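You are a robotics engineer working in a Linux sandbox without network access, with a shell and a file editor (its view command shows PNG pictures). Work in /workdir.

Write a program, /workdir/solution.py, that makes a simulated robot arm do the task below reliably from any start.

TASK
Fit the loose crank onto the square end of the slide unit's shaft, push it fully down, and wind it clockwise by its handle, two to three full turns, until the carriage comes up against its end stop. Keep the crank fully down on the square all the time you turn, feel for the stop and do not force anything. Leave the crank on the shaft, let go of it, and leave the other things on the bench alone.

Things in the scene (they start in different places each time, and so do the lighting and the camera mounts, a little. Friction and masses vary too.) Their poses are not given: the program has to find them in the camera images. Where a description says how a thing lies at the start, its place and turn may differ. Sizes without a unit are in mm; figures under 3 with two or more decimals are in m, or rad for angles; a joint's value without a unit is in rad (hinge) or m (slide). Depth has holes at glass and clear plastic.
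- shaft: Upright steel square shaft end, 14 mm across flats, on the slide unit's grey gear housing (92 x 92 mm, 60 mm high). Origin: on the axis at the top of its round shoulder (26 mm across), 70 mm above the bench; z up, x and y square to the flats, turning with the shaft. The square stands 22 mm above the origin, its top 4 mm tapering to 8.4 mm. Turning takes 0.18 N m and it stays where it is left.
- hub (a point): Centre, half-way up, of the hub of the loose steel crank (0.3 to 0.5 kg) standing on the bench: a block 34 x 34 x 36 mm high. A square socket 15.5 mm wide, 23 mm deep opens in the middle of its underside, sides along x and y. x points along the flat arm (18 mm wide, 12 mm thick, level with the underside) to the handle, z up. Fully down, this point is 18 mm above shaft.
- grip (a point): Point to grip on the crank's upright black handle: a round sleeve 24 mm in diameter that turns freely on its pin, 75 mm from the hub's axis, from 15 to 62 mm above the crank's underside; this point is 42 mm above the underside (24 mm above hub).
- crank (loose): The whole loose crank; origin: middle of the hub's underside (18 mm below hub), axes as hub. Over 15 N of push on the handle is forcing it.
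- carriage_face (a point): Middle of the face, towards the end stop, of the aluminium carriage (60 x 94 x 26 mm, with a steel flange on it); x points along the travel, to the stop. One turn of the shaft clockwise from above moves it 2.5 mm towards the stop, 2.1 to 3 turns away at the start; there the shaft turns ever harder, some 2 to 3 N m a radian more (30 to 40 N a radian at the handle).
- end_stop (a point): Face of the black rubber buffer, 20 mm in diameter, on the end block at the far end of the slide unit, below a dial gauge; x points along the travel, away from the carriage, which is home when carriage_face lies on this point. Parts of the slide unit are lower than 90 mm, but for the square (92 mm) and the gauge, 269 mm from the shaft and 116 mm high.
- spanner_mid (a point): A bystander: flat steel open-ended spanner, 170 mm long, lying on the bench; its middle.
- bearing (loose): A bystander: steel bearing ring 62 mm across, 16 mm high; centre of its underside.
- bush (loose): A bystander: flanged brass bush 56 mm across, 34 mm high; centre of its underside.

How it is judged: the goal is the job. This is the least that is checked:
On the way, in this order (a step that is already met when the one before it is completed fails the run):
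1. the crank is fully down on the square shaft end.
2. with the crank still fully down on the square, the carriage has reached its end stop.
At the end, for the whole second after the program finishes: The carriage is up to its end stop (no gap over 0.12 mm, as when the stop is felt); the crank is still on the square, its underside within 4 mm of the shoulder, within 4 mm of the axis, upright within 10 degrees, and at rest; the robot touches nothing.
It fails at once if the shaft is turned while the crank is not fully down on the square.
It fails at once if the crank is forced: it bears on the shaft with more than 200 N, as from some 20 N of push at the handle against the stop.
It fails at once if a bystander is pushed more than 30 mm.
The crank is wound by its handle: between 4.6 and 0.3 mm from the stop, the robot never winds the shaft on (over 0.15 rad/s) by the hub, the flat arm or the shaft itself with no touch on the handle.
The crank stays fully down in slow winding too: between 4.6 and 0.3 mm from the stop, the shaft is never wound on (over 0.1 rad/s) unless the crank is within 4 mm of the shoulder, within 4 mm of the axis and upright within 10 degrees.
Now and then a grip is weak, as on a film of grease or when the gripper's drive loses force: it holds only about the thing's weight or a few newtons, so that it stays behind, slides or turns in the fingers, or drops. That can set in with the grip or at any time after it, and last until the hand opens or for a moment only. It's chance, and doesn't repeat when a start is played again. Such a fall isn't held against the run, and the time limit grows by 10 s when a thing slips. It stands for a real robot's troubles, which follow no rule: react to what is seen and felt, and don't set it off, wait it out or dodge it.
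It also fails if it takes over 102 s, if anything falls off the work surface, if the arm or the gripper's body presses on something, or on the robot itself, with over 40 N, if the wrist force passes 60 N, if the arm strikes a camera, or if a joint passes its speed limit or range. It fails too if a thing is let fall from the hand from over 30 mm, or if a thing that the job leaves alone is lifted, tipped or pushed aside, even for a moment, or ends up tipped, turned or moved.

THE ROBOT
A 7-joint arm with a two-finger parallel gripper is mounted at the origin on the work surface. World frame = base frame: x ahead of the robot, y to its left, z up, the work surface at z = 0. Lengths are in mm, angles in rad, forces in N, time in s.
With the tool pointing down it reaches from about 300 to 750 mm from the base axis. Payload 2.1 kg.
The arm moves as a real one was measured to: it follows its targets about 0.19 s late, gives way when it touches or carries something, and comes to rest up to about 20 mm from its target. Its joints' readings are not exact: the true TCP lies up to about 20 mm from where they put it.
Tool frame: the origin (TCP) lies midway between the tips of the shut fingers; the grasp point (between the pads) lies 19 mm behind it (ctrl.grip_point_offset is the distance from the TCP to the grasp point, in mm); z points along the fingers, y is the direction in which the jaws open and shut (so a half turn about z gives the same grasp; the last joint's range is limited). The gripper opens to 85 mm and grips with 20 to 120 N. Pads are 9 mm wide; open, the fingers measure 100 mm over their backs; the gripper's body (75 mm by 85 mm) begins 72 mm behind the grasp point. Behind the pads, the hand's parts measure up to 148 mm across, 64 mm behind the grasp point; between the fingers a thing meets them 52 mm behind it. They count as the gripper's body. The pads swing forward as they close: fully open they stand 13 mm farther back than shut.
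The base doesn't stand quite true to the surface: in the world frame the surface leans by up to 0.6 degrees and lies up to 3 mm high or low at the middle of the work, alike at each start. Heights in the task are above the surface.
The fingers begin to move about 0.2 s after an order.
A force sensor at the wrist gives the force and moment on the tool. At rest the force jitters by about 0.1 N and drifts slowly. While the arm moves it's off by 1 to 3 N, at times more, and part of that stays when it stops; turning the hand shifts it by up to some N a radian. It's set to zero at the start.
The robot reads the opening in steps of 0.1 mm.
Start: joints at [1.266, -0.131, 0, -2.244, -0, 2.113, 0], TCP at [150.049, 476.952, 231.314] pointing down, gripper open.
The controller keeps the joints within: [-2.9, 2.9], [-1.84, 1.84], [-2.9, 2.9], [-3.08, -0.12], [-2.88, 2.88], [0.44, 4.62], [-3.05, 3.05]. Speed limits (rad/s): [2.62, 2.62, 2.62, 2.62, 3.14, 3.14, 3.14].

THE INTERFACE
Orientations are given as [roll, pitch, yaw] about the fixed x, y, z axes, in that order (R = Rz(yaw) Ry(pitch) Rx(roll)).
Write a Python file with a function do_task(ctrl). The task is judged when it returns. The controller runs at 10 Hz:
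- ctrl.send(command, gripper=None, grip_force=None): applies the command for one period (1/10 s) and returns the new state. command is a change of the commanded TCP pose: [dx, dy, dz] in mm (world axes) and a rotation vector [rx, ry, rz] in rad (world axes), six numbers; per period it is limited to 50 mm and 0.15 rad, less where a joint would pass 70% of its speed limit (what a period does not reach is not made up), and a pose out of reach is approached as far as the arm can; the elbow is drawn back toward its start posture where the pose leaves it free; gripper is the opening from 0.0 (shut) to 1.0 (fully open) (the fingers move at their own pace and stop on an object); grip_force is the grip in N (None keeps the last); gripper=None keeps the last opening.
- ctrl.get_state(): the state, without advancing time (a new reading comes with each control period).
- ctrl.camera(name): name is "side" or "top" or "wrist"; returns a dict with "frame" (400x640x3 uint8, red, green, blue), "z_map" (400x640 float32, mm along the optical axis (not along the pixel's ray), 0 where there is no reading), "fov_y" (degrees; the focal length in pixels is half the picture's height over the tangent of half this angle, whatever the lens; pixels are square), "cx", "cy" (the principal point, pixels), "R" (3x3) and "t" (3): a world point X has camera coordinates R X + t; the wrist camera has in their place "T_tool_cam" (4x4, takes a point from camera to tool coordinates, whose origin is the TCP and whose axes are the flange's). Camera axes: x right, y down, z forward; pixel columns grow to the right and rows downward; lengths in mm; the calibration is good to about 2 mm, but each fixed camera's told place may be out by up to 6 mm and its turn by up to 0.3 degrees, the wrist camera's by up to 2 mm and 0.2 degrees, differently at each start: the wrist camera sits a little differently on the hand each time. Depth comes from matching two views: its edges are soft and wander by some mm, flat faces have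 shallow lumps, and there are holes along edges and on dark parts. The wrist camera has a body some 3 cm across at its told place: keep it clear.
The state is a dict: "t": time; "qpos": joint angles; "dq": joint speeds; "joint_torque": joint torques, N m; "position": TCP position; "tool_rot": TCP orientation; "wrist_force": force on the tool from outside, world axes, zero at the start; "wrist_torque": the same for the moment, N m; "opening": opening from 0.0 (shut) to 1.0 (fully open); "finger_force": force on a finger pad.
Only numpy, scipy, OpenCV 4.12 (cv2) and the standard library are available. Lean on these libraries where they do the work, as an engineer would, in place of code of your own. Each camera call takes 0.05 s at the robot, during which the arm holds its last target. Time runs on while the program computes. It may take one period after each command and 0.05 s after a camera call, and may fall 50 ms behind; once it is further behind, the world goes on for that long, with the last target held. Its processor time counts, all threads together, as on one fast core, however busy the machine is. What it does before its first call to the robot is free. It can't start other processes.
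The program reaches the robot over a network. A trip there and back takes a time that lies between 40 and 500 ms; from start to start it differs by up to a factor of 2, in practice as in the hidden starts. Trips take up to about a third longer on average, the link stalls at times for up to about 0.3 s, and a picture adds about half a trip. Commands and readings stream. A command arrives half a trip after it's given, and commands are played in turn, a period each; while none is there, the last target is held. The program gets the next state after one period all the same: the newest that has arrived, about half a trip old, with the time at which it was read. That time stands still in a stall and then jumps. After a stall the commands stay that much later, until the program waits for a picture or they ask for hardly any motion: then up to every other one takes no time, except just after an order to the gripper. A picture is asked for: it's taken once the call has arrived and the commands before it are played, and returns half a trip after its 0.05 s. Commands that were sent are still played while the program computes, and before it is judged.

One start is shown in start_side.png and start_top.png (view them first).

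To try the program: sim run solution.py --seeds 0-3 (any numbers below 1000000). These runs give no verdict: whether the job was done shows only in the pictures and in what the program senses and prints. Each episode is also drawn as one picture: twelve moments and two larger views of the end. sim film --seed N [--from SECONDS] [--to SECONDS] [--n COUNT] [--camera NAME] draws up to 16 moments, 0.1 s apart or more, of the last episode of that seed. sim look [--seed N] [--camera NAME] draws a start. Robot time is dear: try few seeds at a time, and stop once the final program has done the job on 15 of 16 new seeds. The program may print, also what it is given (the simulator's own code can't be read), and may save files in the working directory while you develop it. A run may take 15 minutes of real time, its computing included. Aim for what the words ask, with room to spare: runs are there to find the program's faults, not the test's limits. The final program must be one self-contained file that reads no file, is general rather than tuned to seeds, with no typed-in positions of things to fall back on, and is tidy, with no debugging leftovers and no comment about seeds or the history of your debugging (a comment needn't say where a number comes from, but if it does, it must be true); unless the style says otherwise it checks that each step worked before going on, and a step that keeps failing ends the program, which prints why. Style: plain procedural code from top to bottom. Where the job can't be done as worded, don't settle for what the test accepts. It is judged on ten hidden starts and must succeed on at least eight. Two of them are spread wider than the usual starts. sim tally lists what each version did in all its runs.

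View /workdir/start_side.png

View /workdir/start_top.png

```bash
cd /workdir; ls -la; sim --help; sim run --help; sim look --help; sim film --help; nproc; python3 -V
```

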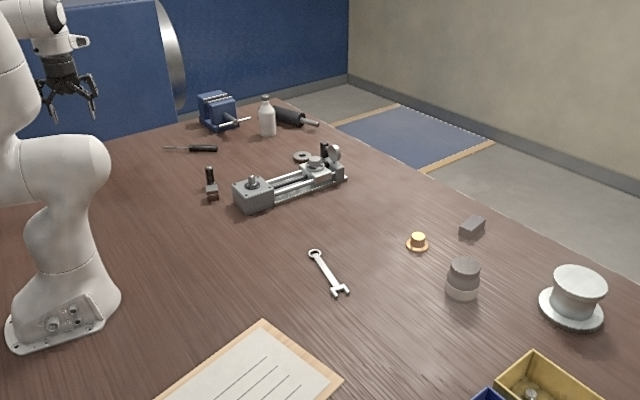

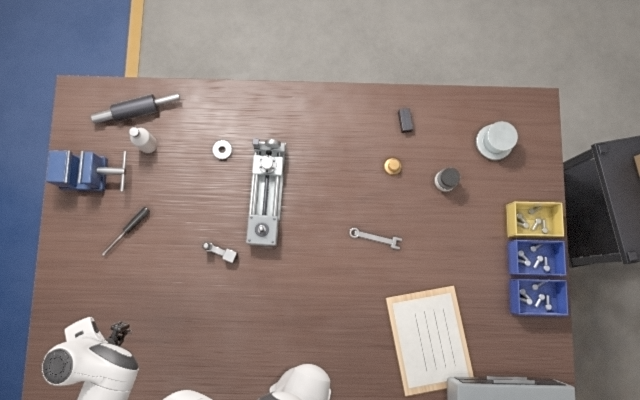

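```text
total 676
drwxr-xr-x  3 agent agent   4096 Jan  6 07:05 .
drwxr-xr-x 23 root  root    4096 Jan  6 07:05 ..
drwxr-xr-x  2 agent agent   4096 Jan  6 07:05 pics
-rw-r--r--  1 agent agent 349150 Jan  1  1970 start_side.png
-rw-r--r--  1 agent agent 325146 Jan  1  1970 start_top.png
usage: sim [-h] {run,look,film,tally} ...

positional arguments:
  {run,look,film,tally}

options:
  -h, --help            show this help message and exit
usage: sim run [-h] [--seeds SEEDS] [--film] program

positional arguments:
  program

options:
  -h, --help     show this help message and exit
  --seeds SEEDS
  --film
usage: sim look [-h] [--seed SEED] [--camera CAMERA]

options:
  -h, --help       show this help message and exit
  --seed SEED
  --camera CAMERA
usage: sim film [-h] [--seed SEED] [--from START] [--to STOP] [--n N]
                [--camera CAMERA]

options:
  -h, --help       show this help message and exit
  --seed SEED
  --from START
  --to STOP
  --n N
  --camera CAMERA
4
Python 3.13.15
```

```bash
cd /workdir; mkdir -p d; cat > cap.py <<'E'
import numpy as np, pickle, time, os
def do_task(ctrl):
    o={'s':ctrl.get_state()}
    for n in ('top','side','wrist'):
        o[n]=ctrl.camera(n)
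        print(n,ctrl.get_state()['t'],{k:v for k,v in o[n].items() if k not in('frame','z_map')})
    print(o['s'])
    k=len([f for f in os.listdir('d') if f.startswith('start')])
    pickle.dump(o,open('d/start%d_%d.pkl'%(k,os.getpid()),'wb'))
E
sim run cap.py --seeds 0-7; ls d pics
```

```text
seed 0: ran (1.94 s)
  peaks (forces smoothed over 0.04 s; joint_speed as a share of its limit): {'wrist_N': 0.03, 'joint_speed': 0.0}
  printed:
    top 0.1667 {'fov_y': 41.5861788367871, 'cx': 313.407213331197, 'cy': 197.67596062618836, 'R': array([[-0.00732158, -0.9999661 , -0.00376754],
           [-0.98863969,  0.00780418, -0.15010214],
           [ 0.15012646,  0.00262576, -0.98866332]]), 't': array([ -41.08739729,  584.48779937, 1588.72370342])}
    side 0.3833 {'fov_y': 47.02391328575969, 'cx': 312.70834168764094, 'cy': 199.81438422452365, 'R': array([[ 0.82035475, -0.57184928,  0.00254888],
           [-0.29089842, -0.42114174, -0.85907959],
           [ 0.49233748,  0.70400855, -0.51183567]]), 't': array([-504.10217722,  207.96858927,  971.70611277])}
    wrist 0.5917 {'fov_y': 68.18332670281654, 'cx': 321.06212204002867, 'cy': 197.57250447239437, 'T_tool_cam': array([[-1.37145577e-04,  9.67745054e-01,  2.51931522e-01,
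            -7.08507895e+01],
           [-9.99999876e-01, -2.53168032e-04,  4.28118520e-04,
             2.83767035e+00],
           [ 4.78090588e-04, -2.51931432e-01,  9.67744969e-01,
            -1.71588807e+02],
           [ 0.00000000e+00,  0.00000000e+00,  0.00000000e+00,
             1.00000000e+00]])}
    {'t': 0.0, 'qpos': array([ 1.26599879e+00, -1.23906972e-01,  2.46270666e-06, -2.24290511e+00,
           -4.32408875e-06,  2.11252406e+00,  2.69468998e-06]), 'dq': array([-0.00326555, -0.00091344, -0.00233476,  0.00030659,  0.00149484,
            0.00519701,  0.00028417]), 'joint_torque': array([ -0.1541114 , -27.84249642,  -0.23327509,  23.55459007,
             0.67317262,   2.5046518 ,  -0.04668714]), 'position': array([149.93094992, 476.57630531, 228.07186657]), 'tool_rot': array([3.14158864, 0.00647407, 1.26600077]), 'wrist_force': array([0., 0., 0.]), 'wrist_torque': array([-0.00331631, -0.00214511, -0.00498826]), 'finger_force': 0.0, 'opening': 0.9995550351288056}
seed 1: ran (1.8 s)
  peaks (forces smoothed over 0.04 s; joint_speed as a share of its limit): {'wrist_N': 0.03, 'joint_speed': 0.0}
  printed:
    top 0.125 {'fov_y': 41.5861788367871, 'cx': 313.407213331197, 'cy': 197.67596062618836, 'R': array([[-0.01996599, -0.99975377, -0.00968289],
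           [-0.98754969,  0.02123189, -0.15586794],
           [ 0.15603515,  0.00645027, -0.98773044]]), 't': array([ -16.64879973,  580.20094359, 1608.91898842])}
    side 0.3 {'fov_y': 47.02391328575969, 'cx': 312.70834168764094, 'cy': 199.81438422452365, 'R': array([[ 0.80938455, -0.58660203, -0.02819058],
           [-0.3263083 , -0.4092874 , -0.85206028],
           [ 0.48828224,  0.69884324, -0.52268401]]), 't': array([-487.29308343,  231.60061885,  972.25781092])}
    wrist 0.4667 {'fov_y': 68.18332670281654, 'cx': 321.06212204002867, 'cy': 197.57250447239437, 'T_tool_cam': array([[-1.37145577e-04,  9.67745054e-01,  2.51931522e-01,
            -7.08507471e+01],
           [-9.99999876e-01, -2.53168032e-04,  4.28118520e-04,
             2.83734925e+00],
           [ 4.78090588e-04, -2.51931432e-01,  9.67744969e-01,
            -1.71587009e+02],
           [ 0.00000000e+00,  0.00000000e+00,  0.00000000e+00,
             1.00000000e+00]])}
    {'t': 0.0, 'qpos': array([ 1.26600039e+00, -1.23905510e-01,  2.37547618e-07, -2.24290670e+00,
           -3.87336086e-06,  2.11252828e+00, -4.59063421e-07]), 'dq': array([-0.00281035,  0.00024261,  0.00360422,  0.00299953,  0.00188559,
            0.00283416,  0.00117599]), 'joint_torque': array([ -0.14813284, -27.79801031,  -0.211889  ,  23.60754581,
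             0.71280029,   2.52173759,  -0.04738367]), 'position': array([149.93125219, 476.57665842, 228.07077377]), 'tool_rot': array([3.14158932, 0.0064729 , 1.26600308]), 'wrist_force': array([0., 0., 0.]), 'wrist_torque': array([ 0.00492247, -0.01126238,  0.00333209]), 'finger_force': 0.0, 'opening': 0.9995550351288056}
seed 2: ran (1.97 s)
  peaks (forces smoothed over 0.04 s; joint_speed as a share of its limit): {'wrist_N': 0.03, 'joint_speed': 0.0}
  printed:
    top 0.1667 {'fov_y': 41.5861788367871, 'cx': 313.407213331197, 'cy': 197.67596062618836, 'R': array([[ 0.01452462, -0.99977585,  0.01540379],
           [-0.98795019, -0.01672347, -0.15386599],
           [ 0.1540891 , -0.01298333, -0.98797165]]), 't': array([ -53.19472394,  587.88868686, 1612.92730782])}
    side 0.3917 {'fov_y': 47.02391328575969, 'cx': 312.70834168764094, 'cy': 199.81438422452365, 'R': array([[ 0.80788179, -0.58932054,  0.00532216],
           [-0.31178923, -0.43505096, -0.84470003],
           [ 0.50011449,  0.68075838, -0.53521354]]), 't': array([-507.75106321,  223.0795736 ,  976.11902015])}
    wrist 0.6167 {'fov_y': 68.18332670281654, 'cx': 321.06212204002867, 'cy': 197.57250447239437, 'T_tool_cam': array([[-1.37145577e-04,  9.67745054e-01,  2.51931522e-01,
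            -7.08529868e+01],
           [-9.99999876e-01, -2.53168032e-04,  4.28118520e-04,
             2.83611233e+00],
           [ 4.78090588e-04, -2.51931432e-01,  9.67744969e-01,
            -1.71585347e+02],
           [ 0.00000000e+00,  0.00000000e+00,  0.00000000e+00,
             1.00000000e+00]])}
    {'t': 0.0, 'qpos': array([ 1.26600254e+00, -1.23905455e-01,  1.26375133e-06, -2.24290526e+00,
           -5.60929876e-06,  2.11252956e+00,  6.04286064e-07]), 'dq': array([ 0.0017878 ,  0.0014846 ,  0.00210876, -0.0019628 ,  0.00150131,
            0.00124583,  0.00021375]), 'joint_torque': array([ -0.15491394, -27.83884351,  -0.27837701,  23.55410483,
             0.68536007,   2.50767101,  -0.09480591]), 'position': array([149.93040265, 476.5779678 , 228.07151417]), 'tool_rot': array([3.14158771, 0.00647024, 1.26600608]), 'wrist_force': array([0., 0., 0.]), 'wrist_torque': array([ 0.00123971,  0.00646763, -0.00352251]), 'finger_force': 0.0, 'opening': 0.9995550351288056}
seed 3: ran (2.07 s)
  peaks (forces smoothed over 0.04 s; joint_speed as a share of its limit): {'wrist_N': 0.03, 'joint_speed': 0.0}
  printed:
    top 0.1833 {'fov_y': 41.5861788367871, 'cx': 313.407213331197, 'cy': 197.67596062618836, 'R': array([[ 0.02320895, -0.9997005 , -0.00776298],
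           [-0.99102783, -0.02198387, -0.13183531],
           [ 0.13162517,  0.01075309, -0.99124124]]), 't': array([ -34.14722742,  564.32925363, 1625.70204606])}
    side 0.45 {'fov_y': 47.02391328575969, 'cx': 312.70834168764094, 'cy': 199.81438422452365, 'R': array([[ 0.8094681 , -0.58712488,  0.00676569],
           [-0.29587777, -0.41782481, -0.85899871],
           [ 0.50716638,  0.69333023, -0.51193305]]), 't': array([-489.96913465,  215.48527408,  956.66795661])}
    wrist 0.7 {'fov_y': 68.18332670281654, 'cx': 321.06212204002867, 'cy': 197.57250447239437, 'T_tool_cam': array([[-1.37145577e-04,  9.67745054e-01,  2.51931522e-01,
            -7.08514794e+01],
           [-9.99999876e-01, -2.53168032e-04,  4.28118520e-04,
             2.83716444e+00],
           [ 4.78090588e-04, -2.51931432e-01,  9.67744969e-01,
            -1.71587645e+02],
           [ 0.00000000e+00,  0.00000000e+00,  0.00000000e+00,
             1.00000000e+00]])}
    {'t': 0.0, 'qpos': array([ 1.26600099e+00, -1.23905742e-01, -3.29890833e-07, -2.24290544e+00,
           -1.72589786e-06,  2.11252744e+00,  1.10741353e-06]), 'dq': array([ 1.62925138e-04,  2.09896799e-03, -3.71038729e-04, -1.23802236e-03,
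           -6.81396151e-06, -1.42273089e-03, -1.92194256e-04]), 'joint_torque': array([ -0.10974894, -27.81984641,  -0.2551513 ,  23.51347776,
             0.68420351,   2.53349187,  -0.03809923]), 'position': array([149.93089042, 476.5770997 , 228.07139224]), 'tool_rot': array([3.14159121, 0.00647225, 1.26600044]), 'wrist_force': array([0., 0., 0.]), 'wrist_torque': array([-0.00327612, -0.00455439, -0.00696446]), 'finger_force': 0.0, 'opening': 0.9995550351288056}
seed 4: ran (1.86 s)
  peaks (forces smoothed over 0.04 s; joint_speed as a share of its limit): {'wrist_N': 0.03, 'joint_speed': 0.0}
  printed:
    top 0.1417 {'fov_y': 41.5861788367871, 'cx': 313.407213331197, 'cy': 197.67596062618836, 'R': array([[ 0.01185846, -0.99983657, -0.01364598],
           [-0.98747879, -0.00956282, -0.15746169],
           [ 0.15730546,  0.01534237, -0.98743081]]), 't': array([ -33.31399177,  583.09474499, 1611.67538111])}
    side 0.3167 {'fov_y': 47.02391328575969, 'cx': 312.70834168764094, 'cy': 199.81438422452365, 'R': array([[ 0.83979442, -0.54288144, -0.00500812],
           [-0.29097283, -0.44228563, -0.84836209],
           [ 0.45834501,  0.71390697, -0.52939276]]), 't': array([-492.99155548,  205.20581287, 1009.71622223])}
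    wrist 0.5083 {'fov_y': 68.18332670281654, 'cx': 321.06212204002867, 'cy': 197.57250447239437, 'T_tool_cam': array([[-1.37145577e-04,  9.67745054e-01,  2.51931522e-01,
            -7.08499632e+01],
           [-9.99999876e-01, -2.53168032e-04,  4.28118520e-04,
             2.83764915e+00],
           [ 4.78090588e-04, -2.51931432e-01,  9.67744969e-01,
            -1.71586868e+02],
           [ 0.00000000e+00,  0.00000000e+00,  0.00000000e+00,
             1.00000000e+00]])}
    {'t': 0.0, 'qpos': array([ 1.26600076e+00, -1.23905442e-01,  8.13190611e-07, -2.24290416e+00,
           -3.54052643e-06,  2.11252733e+00, -2.35505567e-06]), 'dq': array([-0.00105269, -0.00100658, -0.00118582,  0.00104074,  0.00118707,
           -0.00015225, -0.00020027]), 'joint_torque': array([ -0.13894933, -27.87484634,  -0.27140797,  23.56226306,
             0.66396622,   2.56623608,  -0.10558266]), 'position': array([149.93098024, 476.57757936, 228.07181759]), 'tool_rot': array([3.14158955, 0.00647138, 1.26600575]), 'wrist_force': array([0., 0., 0.]), 'wrist_torque': array([ 0.0129359 , -0.0092911 ,  0.01389168]), 'finger_force': 0.0, 'opening': 0.9995550351288056}
seed 5: ran (1.84 s)
  peaks (forces smoothed over 0.04 s; joint_speed as a share of its limit): {'wrist_N': 0.03, 'joint_speed': 0.0}
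  printed:
    top 0.1417 {'fov_y': 41.5861788367871, 'cx': 313.407213331197, 'cy': 197.67596062618836, 'R': array([[-0.01606881, -0.99984804,  0.00675924],
           [-0.98898329,  0.01489857, -0.14727557],
           [ 0.14715249, -0.00905132, -0.9890724 ]]), 't': array([ -33.41841014,  574.30851337, 1603.2482005 ])}
    side 0.3167 {'fov_y': 47.02391328575969, 'cx': 312.70834168764094, 'cy': 199.81438422452365, 'R': array([[ 0.80502815, -0.59255999, -0.02832565],
           [-0.32048635, -0.39422686, -0.86132089],
           [ 0.49921757,  0.70246555, -0.50727111]]), 't': array([-480.57643448,  249.1176456 ,  978.39070494])}
    wrist 0.5 {'fov_y': 68.18332670281654, 'cx': 321.06212204002867, 'cy': 197.57250447239437, 'T_tool_cam': array([[-1.37145577e-04,  9.67745054e-01,  2.51931522e-01,
            -7.08530890e+01],
           [-9.99999876e-01, -2.53168032e-04,  4.28118520e-04,
             2.83628033e+00],
           [ 4.78090588e-04, -2.51931432e-01,  9.67744969e-01,
            -1.71586478e+02],
           [ 0.00000000e+00,  0.00000000e+00,  0.00000000e+00,
             1.00000000e+00]])}
    {'t': 0.0, 'qpos': array([ 1.26600111e+00, -1.23907134e-01,  3.98308890e-07, -2.24290787e+00,
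           -3.23742321e-06,  2.11252533e+00, -2.83831713e-06]), 'dq': array([-0.0016795 , -0.00238359,  0.00118987,  0.00025806,  0.0013653 ,
           -0.00345475, -0.00200507]), 'joint_torque': array([ -0.12039428, -27.88565126,  -0.23063574,  23.49300106,
             0.6559386 ,   2.49662295,  -0.02853303]), 'position': array([149.93034217, 476.5756693 , 228.07079441]), 'tool_rot': array([3.14158986, 0.00647541, 1.26600601]), 'wrist_force': array([0., 0., 0.]), 'wrist_torque': array([-0.00109323,  0.00292624,  0.00469079]), 'finger_force': 0.0, 'opening': 0.9995550351288056}
seed 6: ran (1.82 s)
  peaks (forces smoothed over 0.04 s; joint_speed as a share of its limit): {'wrist_N': 0.03, 'joint_speed': 0.0}
  printed:
    top 0.1333 {'fov_y': 41.5861788367871, 'cx': 313.407213331197, 'cy': 197.67596062618836, 'R': array([[ 1.26546304e-02, -9.99919761e-01, -5.76209515e-04],
           [-9.90191746e-01, -1.24513248e-02, -1.39159155e-01],
           [ 1.39140814e-01,  2.33156558e-03, -9.90269861e-01]]), 't': array([ -57.03740672,  587.29004584, 1606.68315916])}
    side 0.3083 {'fov_y': 47.02391328575969, 'cx': 312.70834168764094, 'cy': 199.81438422452365, 'R': array([[ 0.8323673 , -0.55377748,  0.02225283],
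           [-0.26527876, -0.43334332, -0.86130177],
           [ 0.48661264,  0.71101622, -0.50760622]]), 't': array([-501.58336047,  210.48259852,  981.29806591])}
    wrist 0.475 {'fov_y': 68.18332670281654, 'cx': 321.06212204002867, 'cy': 197.57250447239437, 'T_tool_cam': array([[-1.37145577e-04,  9.67745054e-01,  2.51931522e-01,
            -7.08508191e+01],
           [-9.99999876e-01, -2.53168032e-04,  4.28118520e-04,
             2.83735553e+00],
           [ 4.78090588e-04, -2.51931432e-01,  9.67744969e-01,
            -1.71587202e+02],
           [ 0.00000000e+00,  0.00000000e+00,  0.00000000e+00,
             1.00000000e+00]])}
    {'t': 0.0, 'qpos': array([ 1.26599865e+00, -1.23907396e-01,  3.40677968e-07, -2.24290612e+00,
           -6.13955467e-06,  2.11252929e+00, -7.76579450e-08]), 'dq': array([ 5.25371857e-05, -1.25026806e-03, -7.50090167e-04,  1.27098795e-03,
            6.26757530e-04, -3.42433303e-04,  9.45287200e-05]), 'joint_torque': array([ -0.10122294, -27.80031556,  -0.23137658,  23.56257046,
             0.63628132,   2.530474  ,  -0.07844301]), 'position': array([149.93271142, 476.57697956, 228.07206487]), 'tool_rot': array([3.14158737, 0.00646944, 1.26600223]), 'wrist_force': array([0., 0., 0.]), 'wrist_torque': array([0.00569107, 0.00207104, 0.00263956]), 'finger_force': 0.0, 'opening': 0.9995550351288056}
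seed 7: ran (1.8 s)
  peaks (forces smoothed over 0.04 s; joint_speed as a share of its limit): {'wrist_N': 0.03, 'joint_speed': 0.0}
  printed:
    top 0.125 {'fov_y': 41.5861788367871, 'cx': 313.407213331197, 'cy': 197.67596062618836, 'R': array([[ 0.02953309, -0.99949482, -0.01174293],
           [-0.98665891, -0.0272681 , -0.16050123],
           [ 0.16009994,  0.01632637, -0.98696578]]), 't': array([ -38.540023  ,  579.75223181, 1591.58246049])}
    side 0.3 {'fov_y': 47.02391328575969, 'cx': 312.70834168764094, 'cy': 199.81438422452365, 'R': array([[ 0.81781017, -0.57469672, -0.03016961],
           [-0.32244198, -0.41416045, -0.851177  ],
           [ 0.47667357,  0.70582916, -0.52401098]]), 't': array([-471.32613692,  218.35390992, 1004.05452223])}
    wrist 0.4583 {'fov_y': 68.18332670281654, 'cx': 321.06212204002867, 'cy': 197.57250447239437, 'T_tool_cam': array([[-1.37145577e-04,  9.67745054e-01,  2.51931522e-01,
            -7.08496592e+01],
           [-9.99999876e-01, -2.53168032e-04,  4.28118520e-04,
             2.83749167e+00],
           [ 4.78090588e-04, -2.51931432e-01,  9.67744969e-01,
            -1.71585342e+02],
           [ 0.00000000e+00,  0.00000000e+00,  0.00000000e+00,
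             1.00000000e+00]])}
    {'t': 0.0, 'qpos': array([ 1.26599923e+00, -1.23905388e-01,  7.11150969e-10, -2.24290848e+00,
           -3.52766404e-06,  2.11252585e+00, -1.61527094e-07]), 'dq': array([-1.17615508e-05,  6.49002837e-04,  2.79780756e-03, -1.47742377e-03,
            1.14028055e-03,  1.68913080e-03, -1.36596501e-03]), 'joint_torque': array([ -0.0628303 , -27.86969045,  -0.30536385,  23.60373767,
             0.66069535,   2.45682469,  -0.0434175 ]), 'position': array([149.93138943, 476.57503433, 228.06968655]), 'tool_rot': array([3.14158964, 0.00647725, 1.26600122]), 'wrist_force': array([0., 0., 0.]), 'wrist_torque': array([-0.00694694,  0.00465226,  0.01260327]), 'finger_force': 0.0, 'opening': 0.9995550351288056}
8 run
d:
start0_859.pkl
start1_861.pkl
start2_857.pkl
start3_866.pkl
start4_1383.pkl
start5_1380.pkl
start6_1389.pkl
start7_1386.pkl

pics:
```

```bash
cd /workdir; cat > v.py <<'E'
import pickle,glob,cv2,numpy as np
fs=sorted(glob.glob('d/start*'))
O=[pickle.load(open(f,'rb')) for f in fs]
im=[o['top']['frame'][...,::-1] for o in O]
cv2.imwrite('a.png',np.vstack([np.hstack(im[i:i+2]) for i in range(0,8,2)]))
def hm(c):
    z=c['z_map'];f=200/np.tan(np.radians(c['fov_y']/2));v,u=np.mgrid[:400,:640]
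    P=np.dstack([(u-c['cx'])/f*z,(v-c['cy'])/f*z,z]);W=(P-c['t'])@c['R']
    h=cv2.applyColorMap(np.clip((W[...,2]+15)*2,0,255).astype(np.uint8),cv2.COLORMAP_TURBO);h[z==0]=0
    return h
o=O[0]
w=o['wrist']
cv2.imwrite('b.png',np.vstack([np.hstack([hm(o['top']),hm(o['side'])]),np.hstack([w['frame'][...,::-1],cv2.applyColorMap(np.clip(w['z_map']/2,0,255).astype(np.uint8),cv2.COLORMAP_TURBO)])]))
E
python3 v.py
```

View /workdir/a.png

View /workdir/b.png

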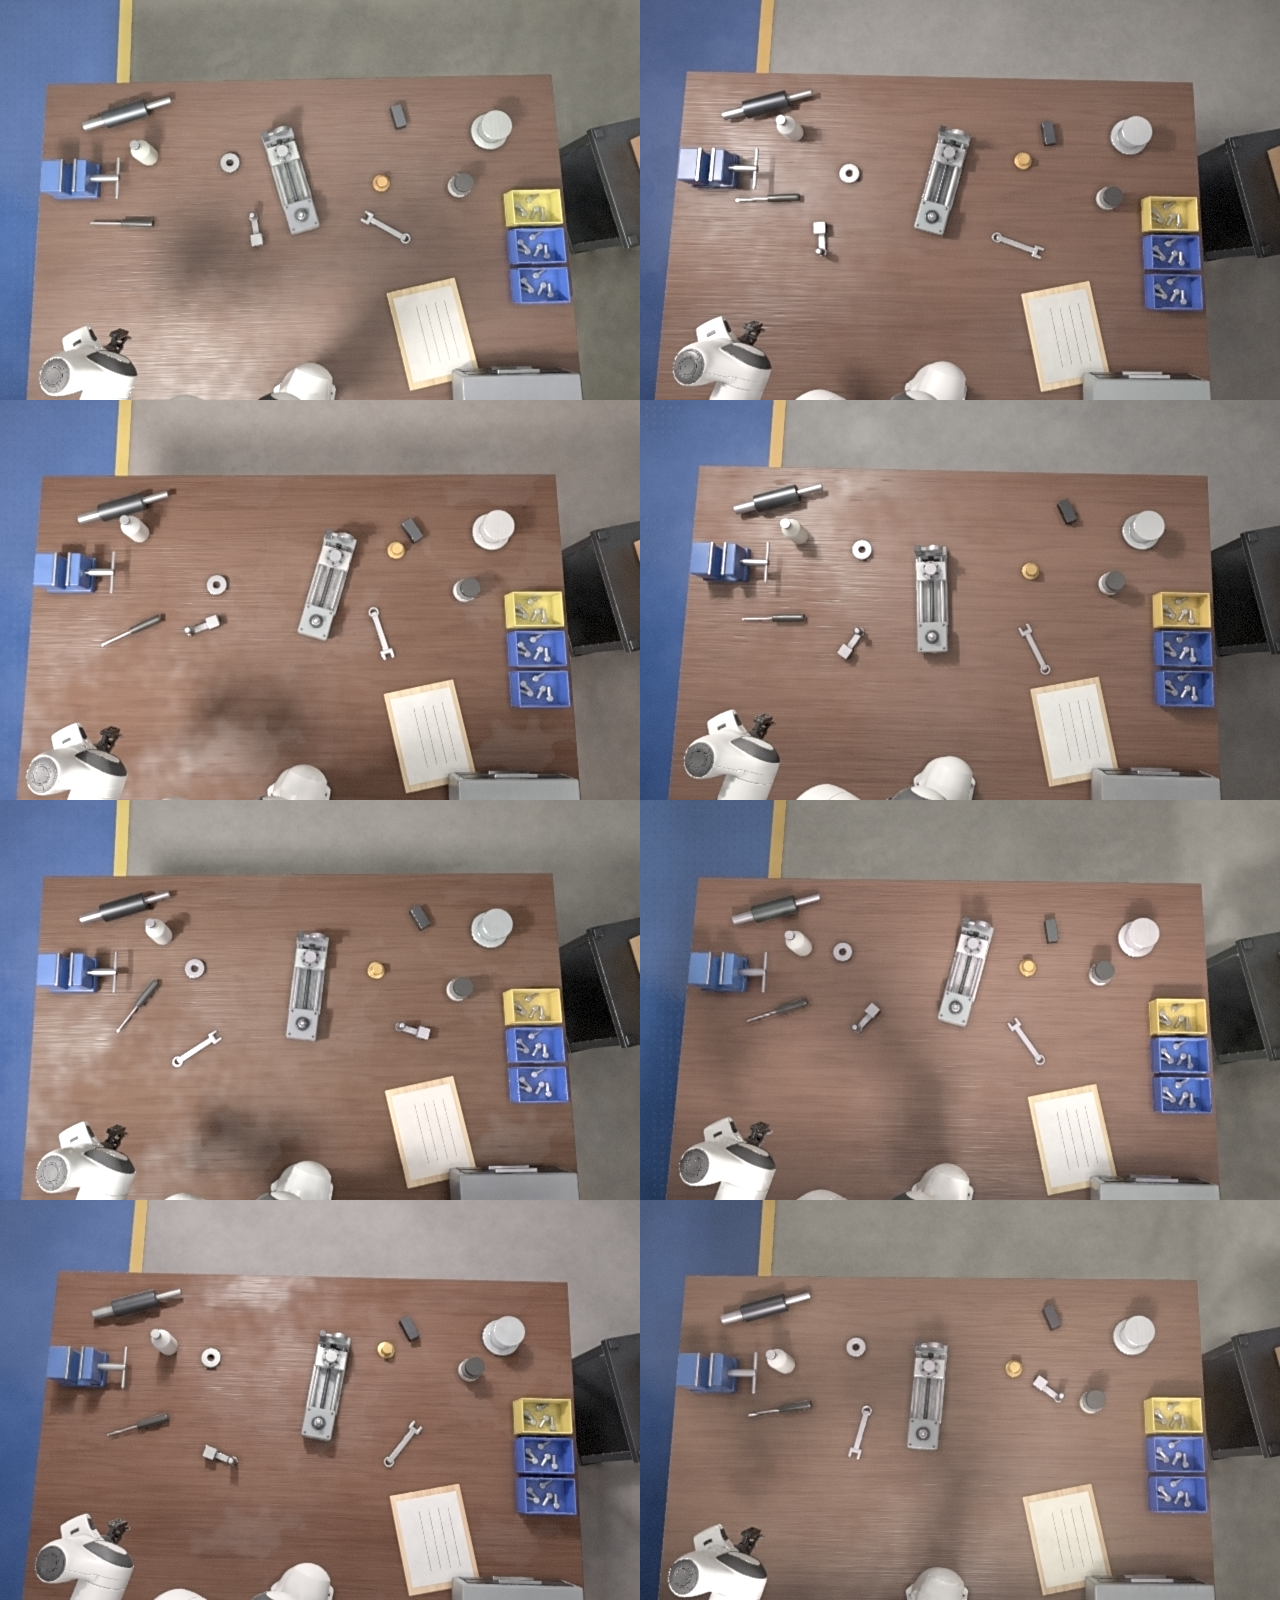

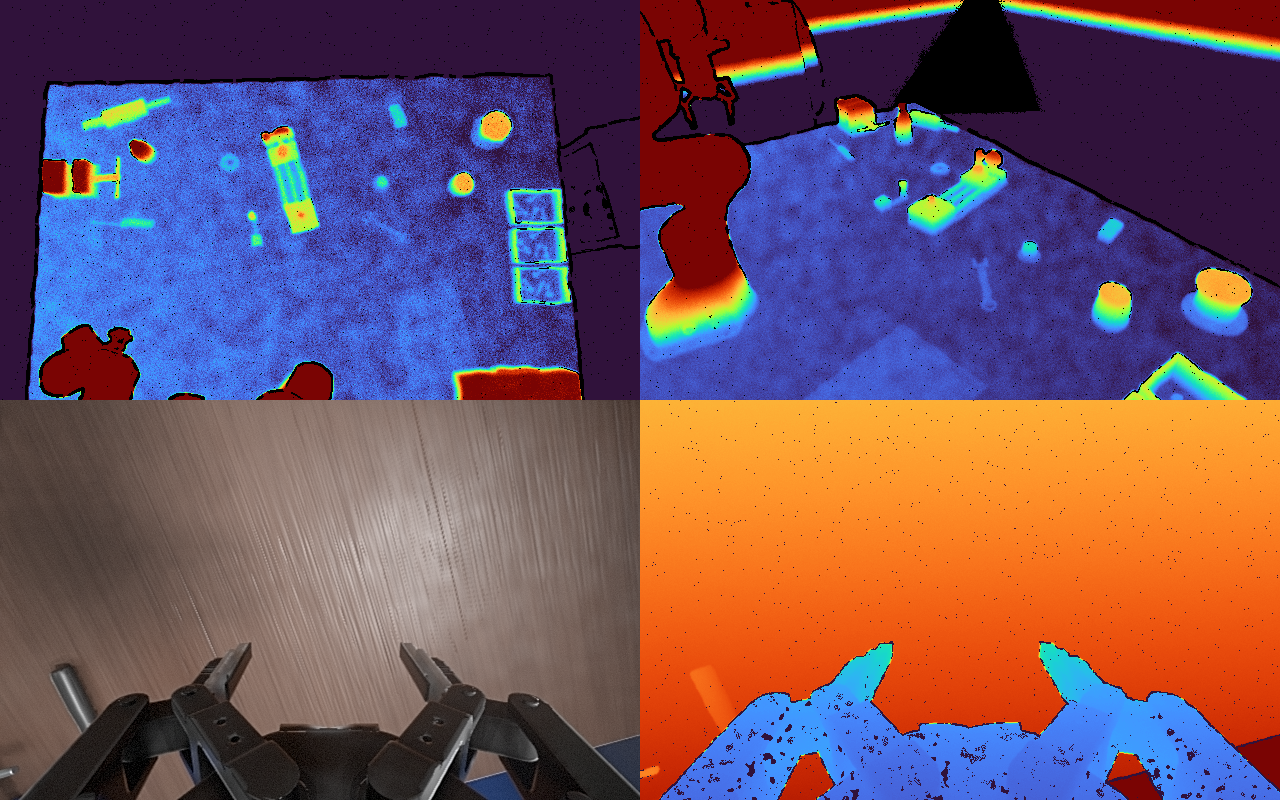

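```bash
cd /workdir; cat > co.py <<'E'
import numpy as np, cv2
from scipy import ndimage
from scipy.spatial.transform import Rotation as Rot
def unit(a): return np.array([np.cos(a),np.sin(a),0.])
def cloud(pic):
    z=pic['z_map'];f=z.shape[0]/2/np.tan(np.radians(pic['fov_y']/2));v,u=np.indices(z.shape)
    return np.dstack([(u-pic['cx'])/f*z,(v-pic['cy'])/f*z,z])
def fit_plane(P,tols):
    A=np.c_[P[:,:2],np.ones(len(P))]
    c=np.array([0,0,np.median(P[:,2])])
    for tol in tols:
        k=np.abs(P[:,2]-A@c)<tol
        c=np.linalg.lstsq(A[k],P[k,2],rcond=None)[0]
    return c
CELL=3.0;LO=np.array([150.,-700.]);SH=(270,467)
def height_map(pic):
    P=(cloud(pic)[pic['z_map']>0]-pic['t'])@pic['R']
    ij=np.round((P[:,:2]-LO)/CELL).astype(int)
    k=(ij>=0).all(1)&(ij<SH).all(1)&(P[:,2]>-40)
    P,ij=P[k],ij[k]
    c=fit_plane(P[::7],(20,10,5))
    h=P[:,2]-P[:,:2]@c[:2]-c[2]
    H=np.full(SH,-99.,np.float32);np.maximum.at(H,tuple(ij.T),h)
    near=ndimage.distance_transform_edt(H<-90,return_distances=False,return_indices=True)
    return np.clip(H[tuple(near)],-5,150)
def crank_h(x,y):
    h=np.where((x>0)&(x<84)&(abs(y)<9),12.,0)
    h[(abs(x)<17)&(abs(y)<17)]=36
    h[np.hypot(x-75,y)<12]=62
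    return h,np.hypot(x-np.clip(x,0,75),y)<36
def unit_h(x,y):
    h=np.where((x>0)&(x<270)&(abs(y)<44),35.,0)
    h[(abs(x)<46)&(abs(y)<46)]=60
    h[np.hypot(x,y)<11]=85
    h[(x>170)&(x<270)&(abs(y)<44)]=65
    return h,(x>-70)&(x<150)&(abs(y)<70)|(x>0)&(x<260)&(abs(y)<40)
def match(H,shape,reach,yaws):
    n=int(reach/CELL);gx,gy=np.mgrid[-n:n+1,-n:n+1]*CELL
    Hp=cv2.copyMakeBorder(H,n,n,n,n,cv2.BORDER_CONSTANT,value=0)
    best=(np.inf,)
    for a in yaws:
        h,m=shape(gx*np.cos(a)+gy*np.sin(a),gy*np.cos(a)-gx*np.sin(a))
        h=cv2.GaussianBlur(h.astype(np.float32),(0,0),1.2)
        e=cv2.matchTemplate(Hp,h,cv2.TM_SQDIFF,mask=m.astype(np.float32))/(h[m]**2).sum()
        i=np.unravel_index(e.argmin(),e.shape)
        if e[i]<best[0]:best=(e[i],LO+CELL*np.array(i),a)
    return best
if __name__=='__main__':
    import pickle,glob,time
    ims=[]
    for f in sorted(glob.glob('d/start*')):
        o=pickle.load(open(f,'rb'));t=time.process_time()
        H=height_map(o['top']);t1=time.process_time()
        c=match(H,crank_h,112,np.radians(np.arange(0,360,10)));t2=time.process_time()
        u=match(H,unit_h,270,np.radians(np.arange(0,360,10)))
        print(c,u,t1-t,t2-t1,time.process_time()-t2)
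        ims.append(cv2.applyColorMap(np.clip(H*2+20,0,255).astype(np.uint8)[::-1,::-1],cv2.COLORMAP_TURBO))
    cv2.imwrite('a.png',np.vstack([np.hstack(ims[i:i+2]) for i in range(0,8,2)]))
E
python3 co.py
```

View /workdir/a.png

```text
(np.float32(0.18663912), array([453., 155.]), np.float64(0.17453292519943295)) (np.float32(0.10714383), array([528.,   8.]), np.float64(0.3490658503988659)) 0.22495204800000002 0.5793797430000001 0.3408338609999999
(np.float32(0.26771516), array([489., 380.]), np.float64(3.3161255787892263)) (np.float32(0.09626665), array([525.,  20.]), np.float64(6.1086523819801535)) 0.12036162499999992 0.5746511519999999 0.32691951600000024
(np.float32(0.2505364), array([516., 272.]), np.float64(1.9198621771937625)) (np.float32(0.07876987), array([510., -49.]), np.float64(5.934119456780721)) 0.103856591 0.5799943320000001 0.33159455699999985
(np.float32(0.2091305), array([390., 314.]), np.float64(5.759586531581287)) (np.float32(0.082472235), array([441.,  47.]), np.float64(0.0)) 0.10504707299999971 0.5805437900000001 0.3328849380000003
(np.float32(0.14016117), array([ 459., -382.]), np.float64(1.2217304763960306)) (np.float32(0.07660071), array([495.,  -4.]), np.float64(6.1086523819801535)) 0.1315471610000003 0.5732727799999999 0.346166073
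(np.float32(0.26725844), array([546., 233.]), np.float64(2.443460952792061)) (np.float32(0.09653102), array([552., -37.]), np.float64(6.1086523819801535)) 0.12303159599999969 0.5859822259999996 0.3431111119999999
(np.float32(0.15543294), array([402., 296.]), np.float64(4.363323129985824)) (np.float32(0.06142771), array([504., -37.]), np.float64(6.1086523819801535)) 0.12774868099999992 0.583616965 0.3378485799999993
(np.float32(0.3086602), array([ 639., -322.]), np.float64(4.1887902047863905)) (np.float32(0.09475401), array([474.,  38.]), np.float64(0.0)) 0.14062595500000086 0.5802535599999992 0.35889812800000165
```

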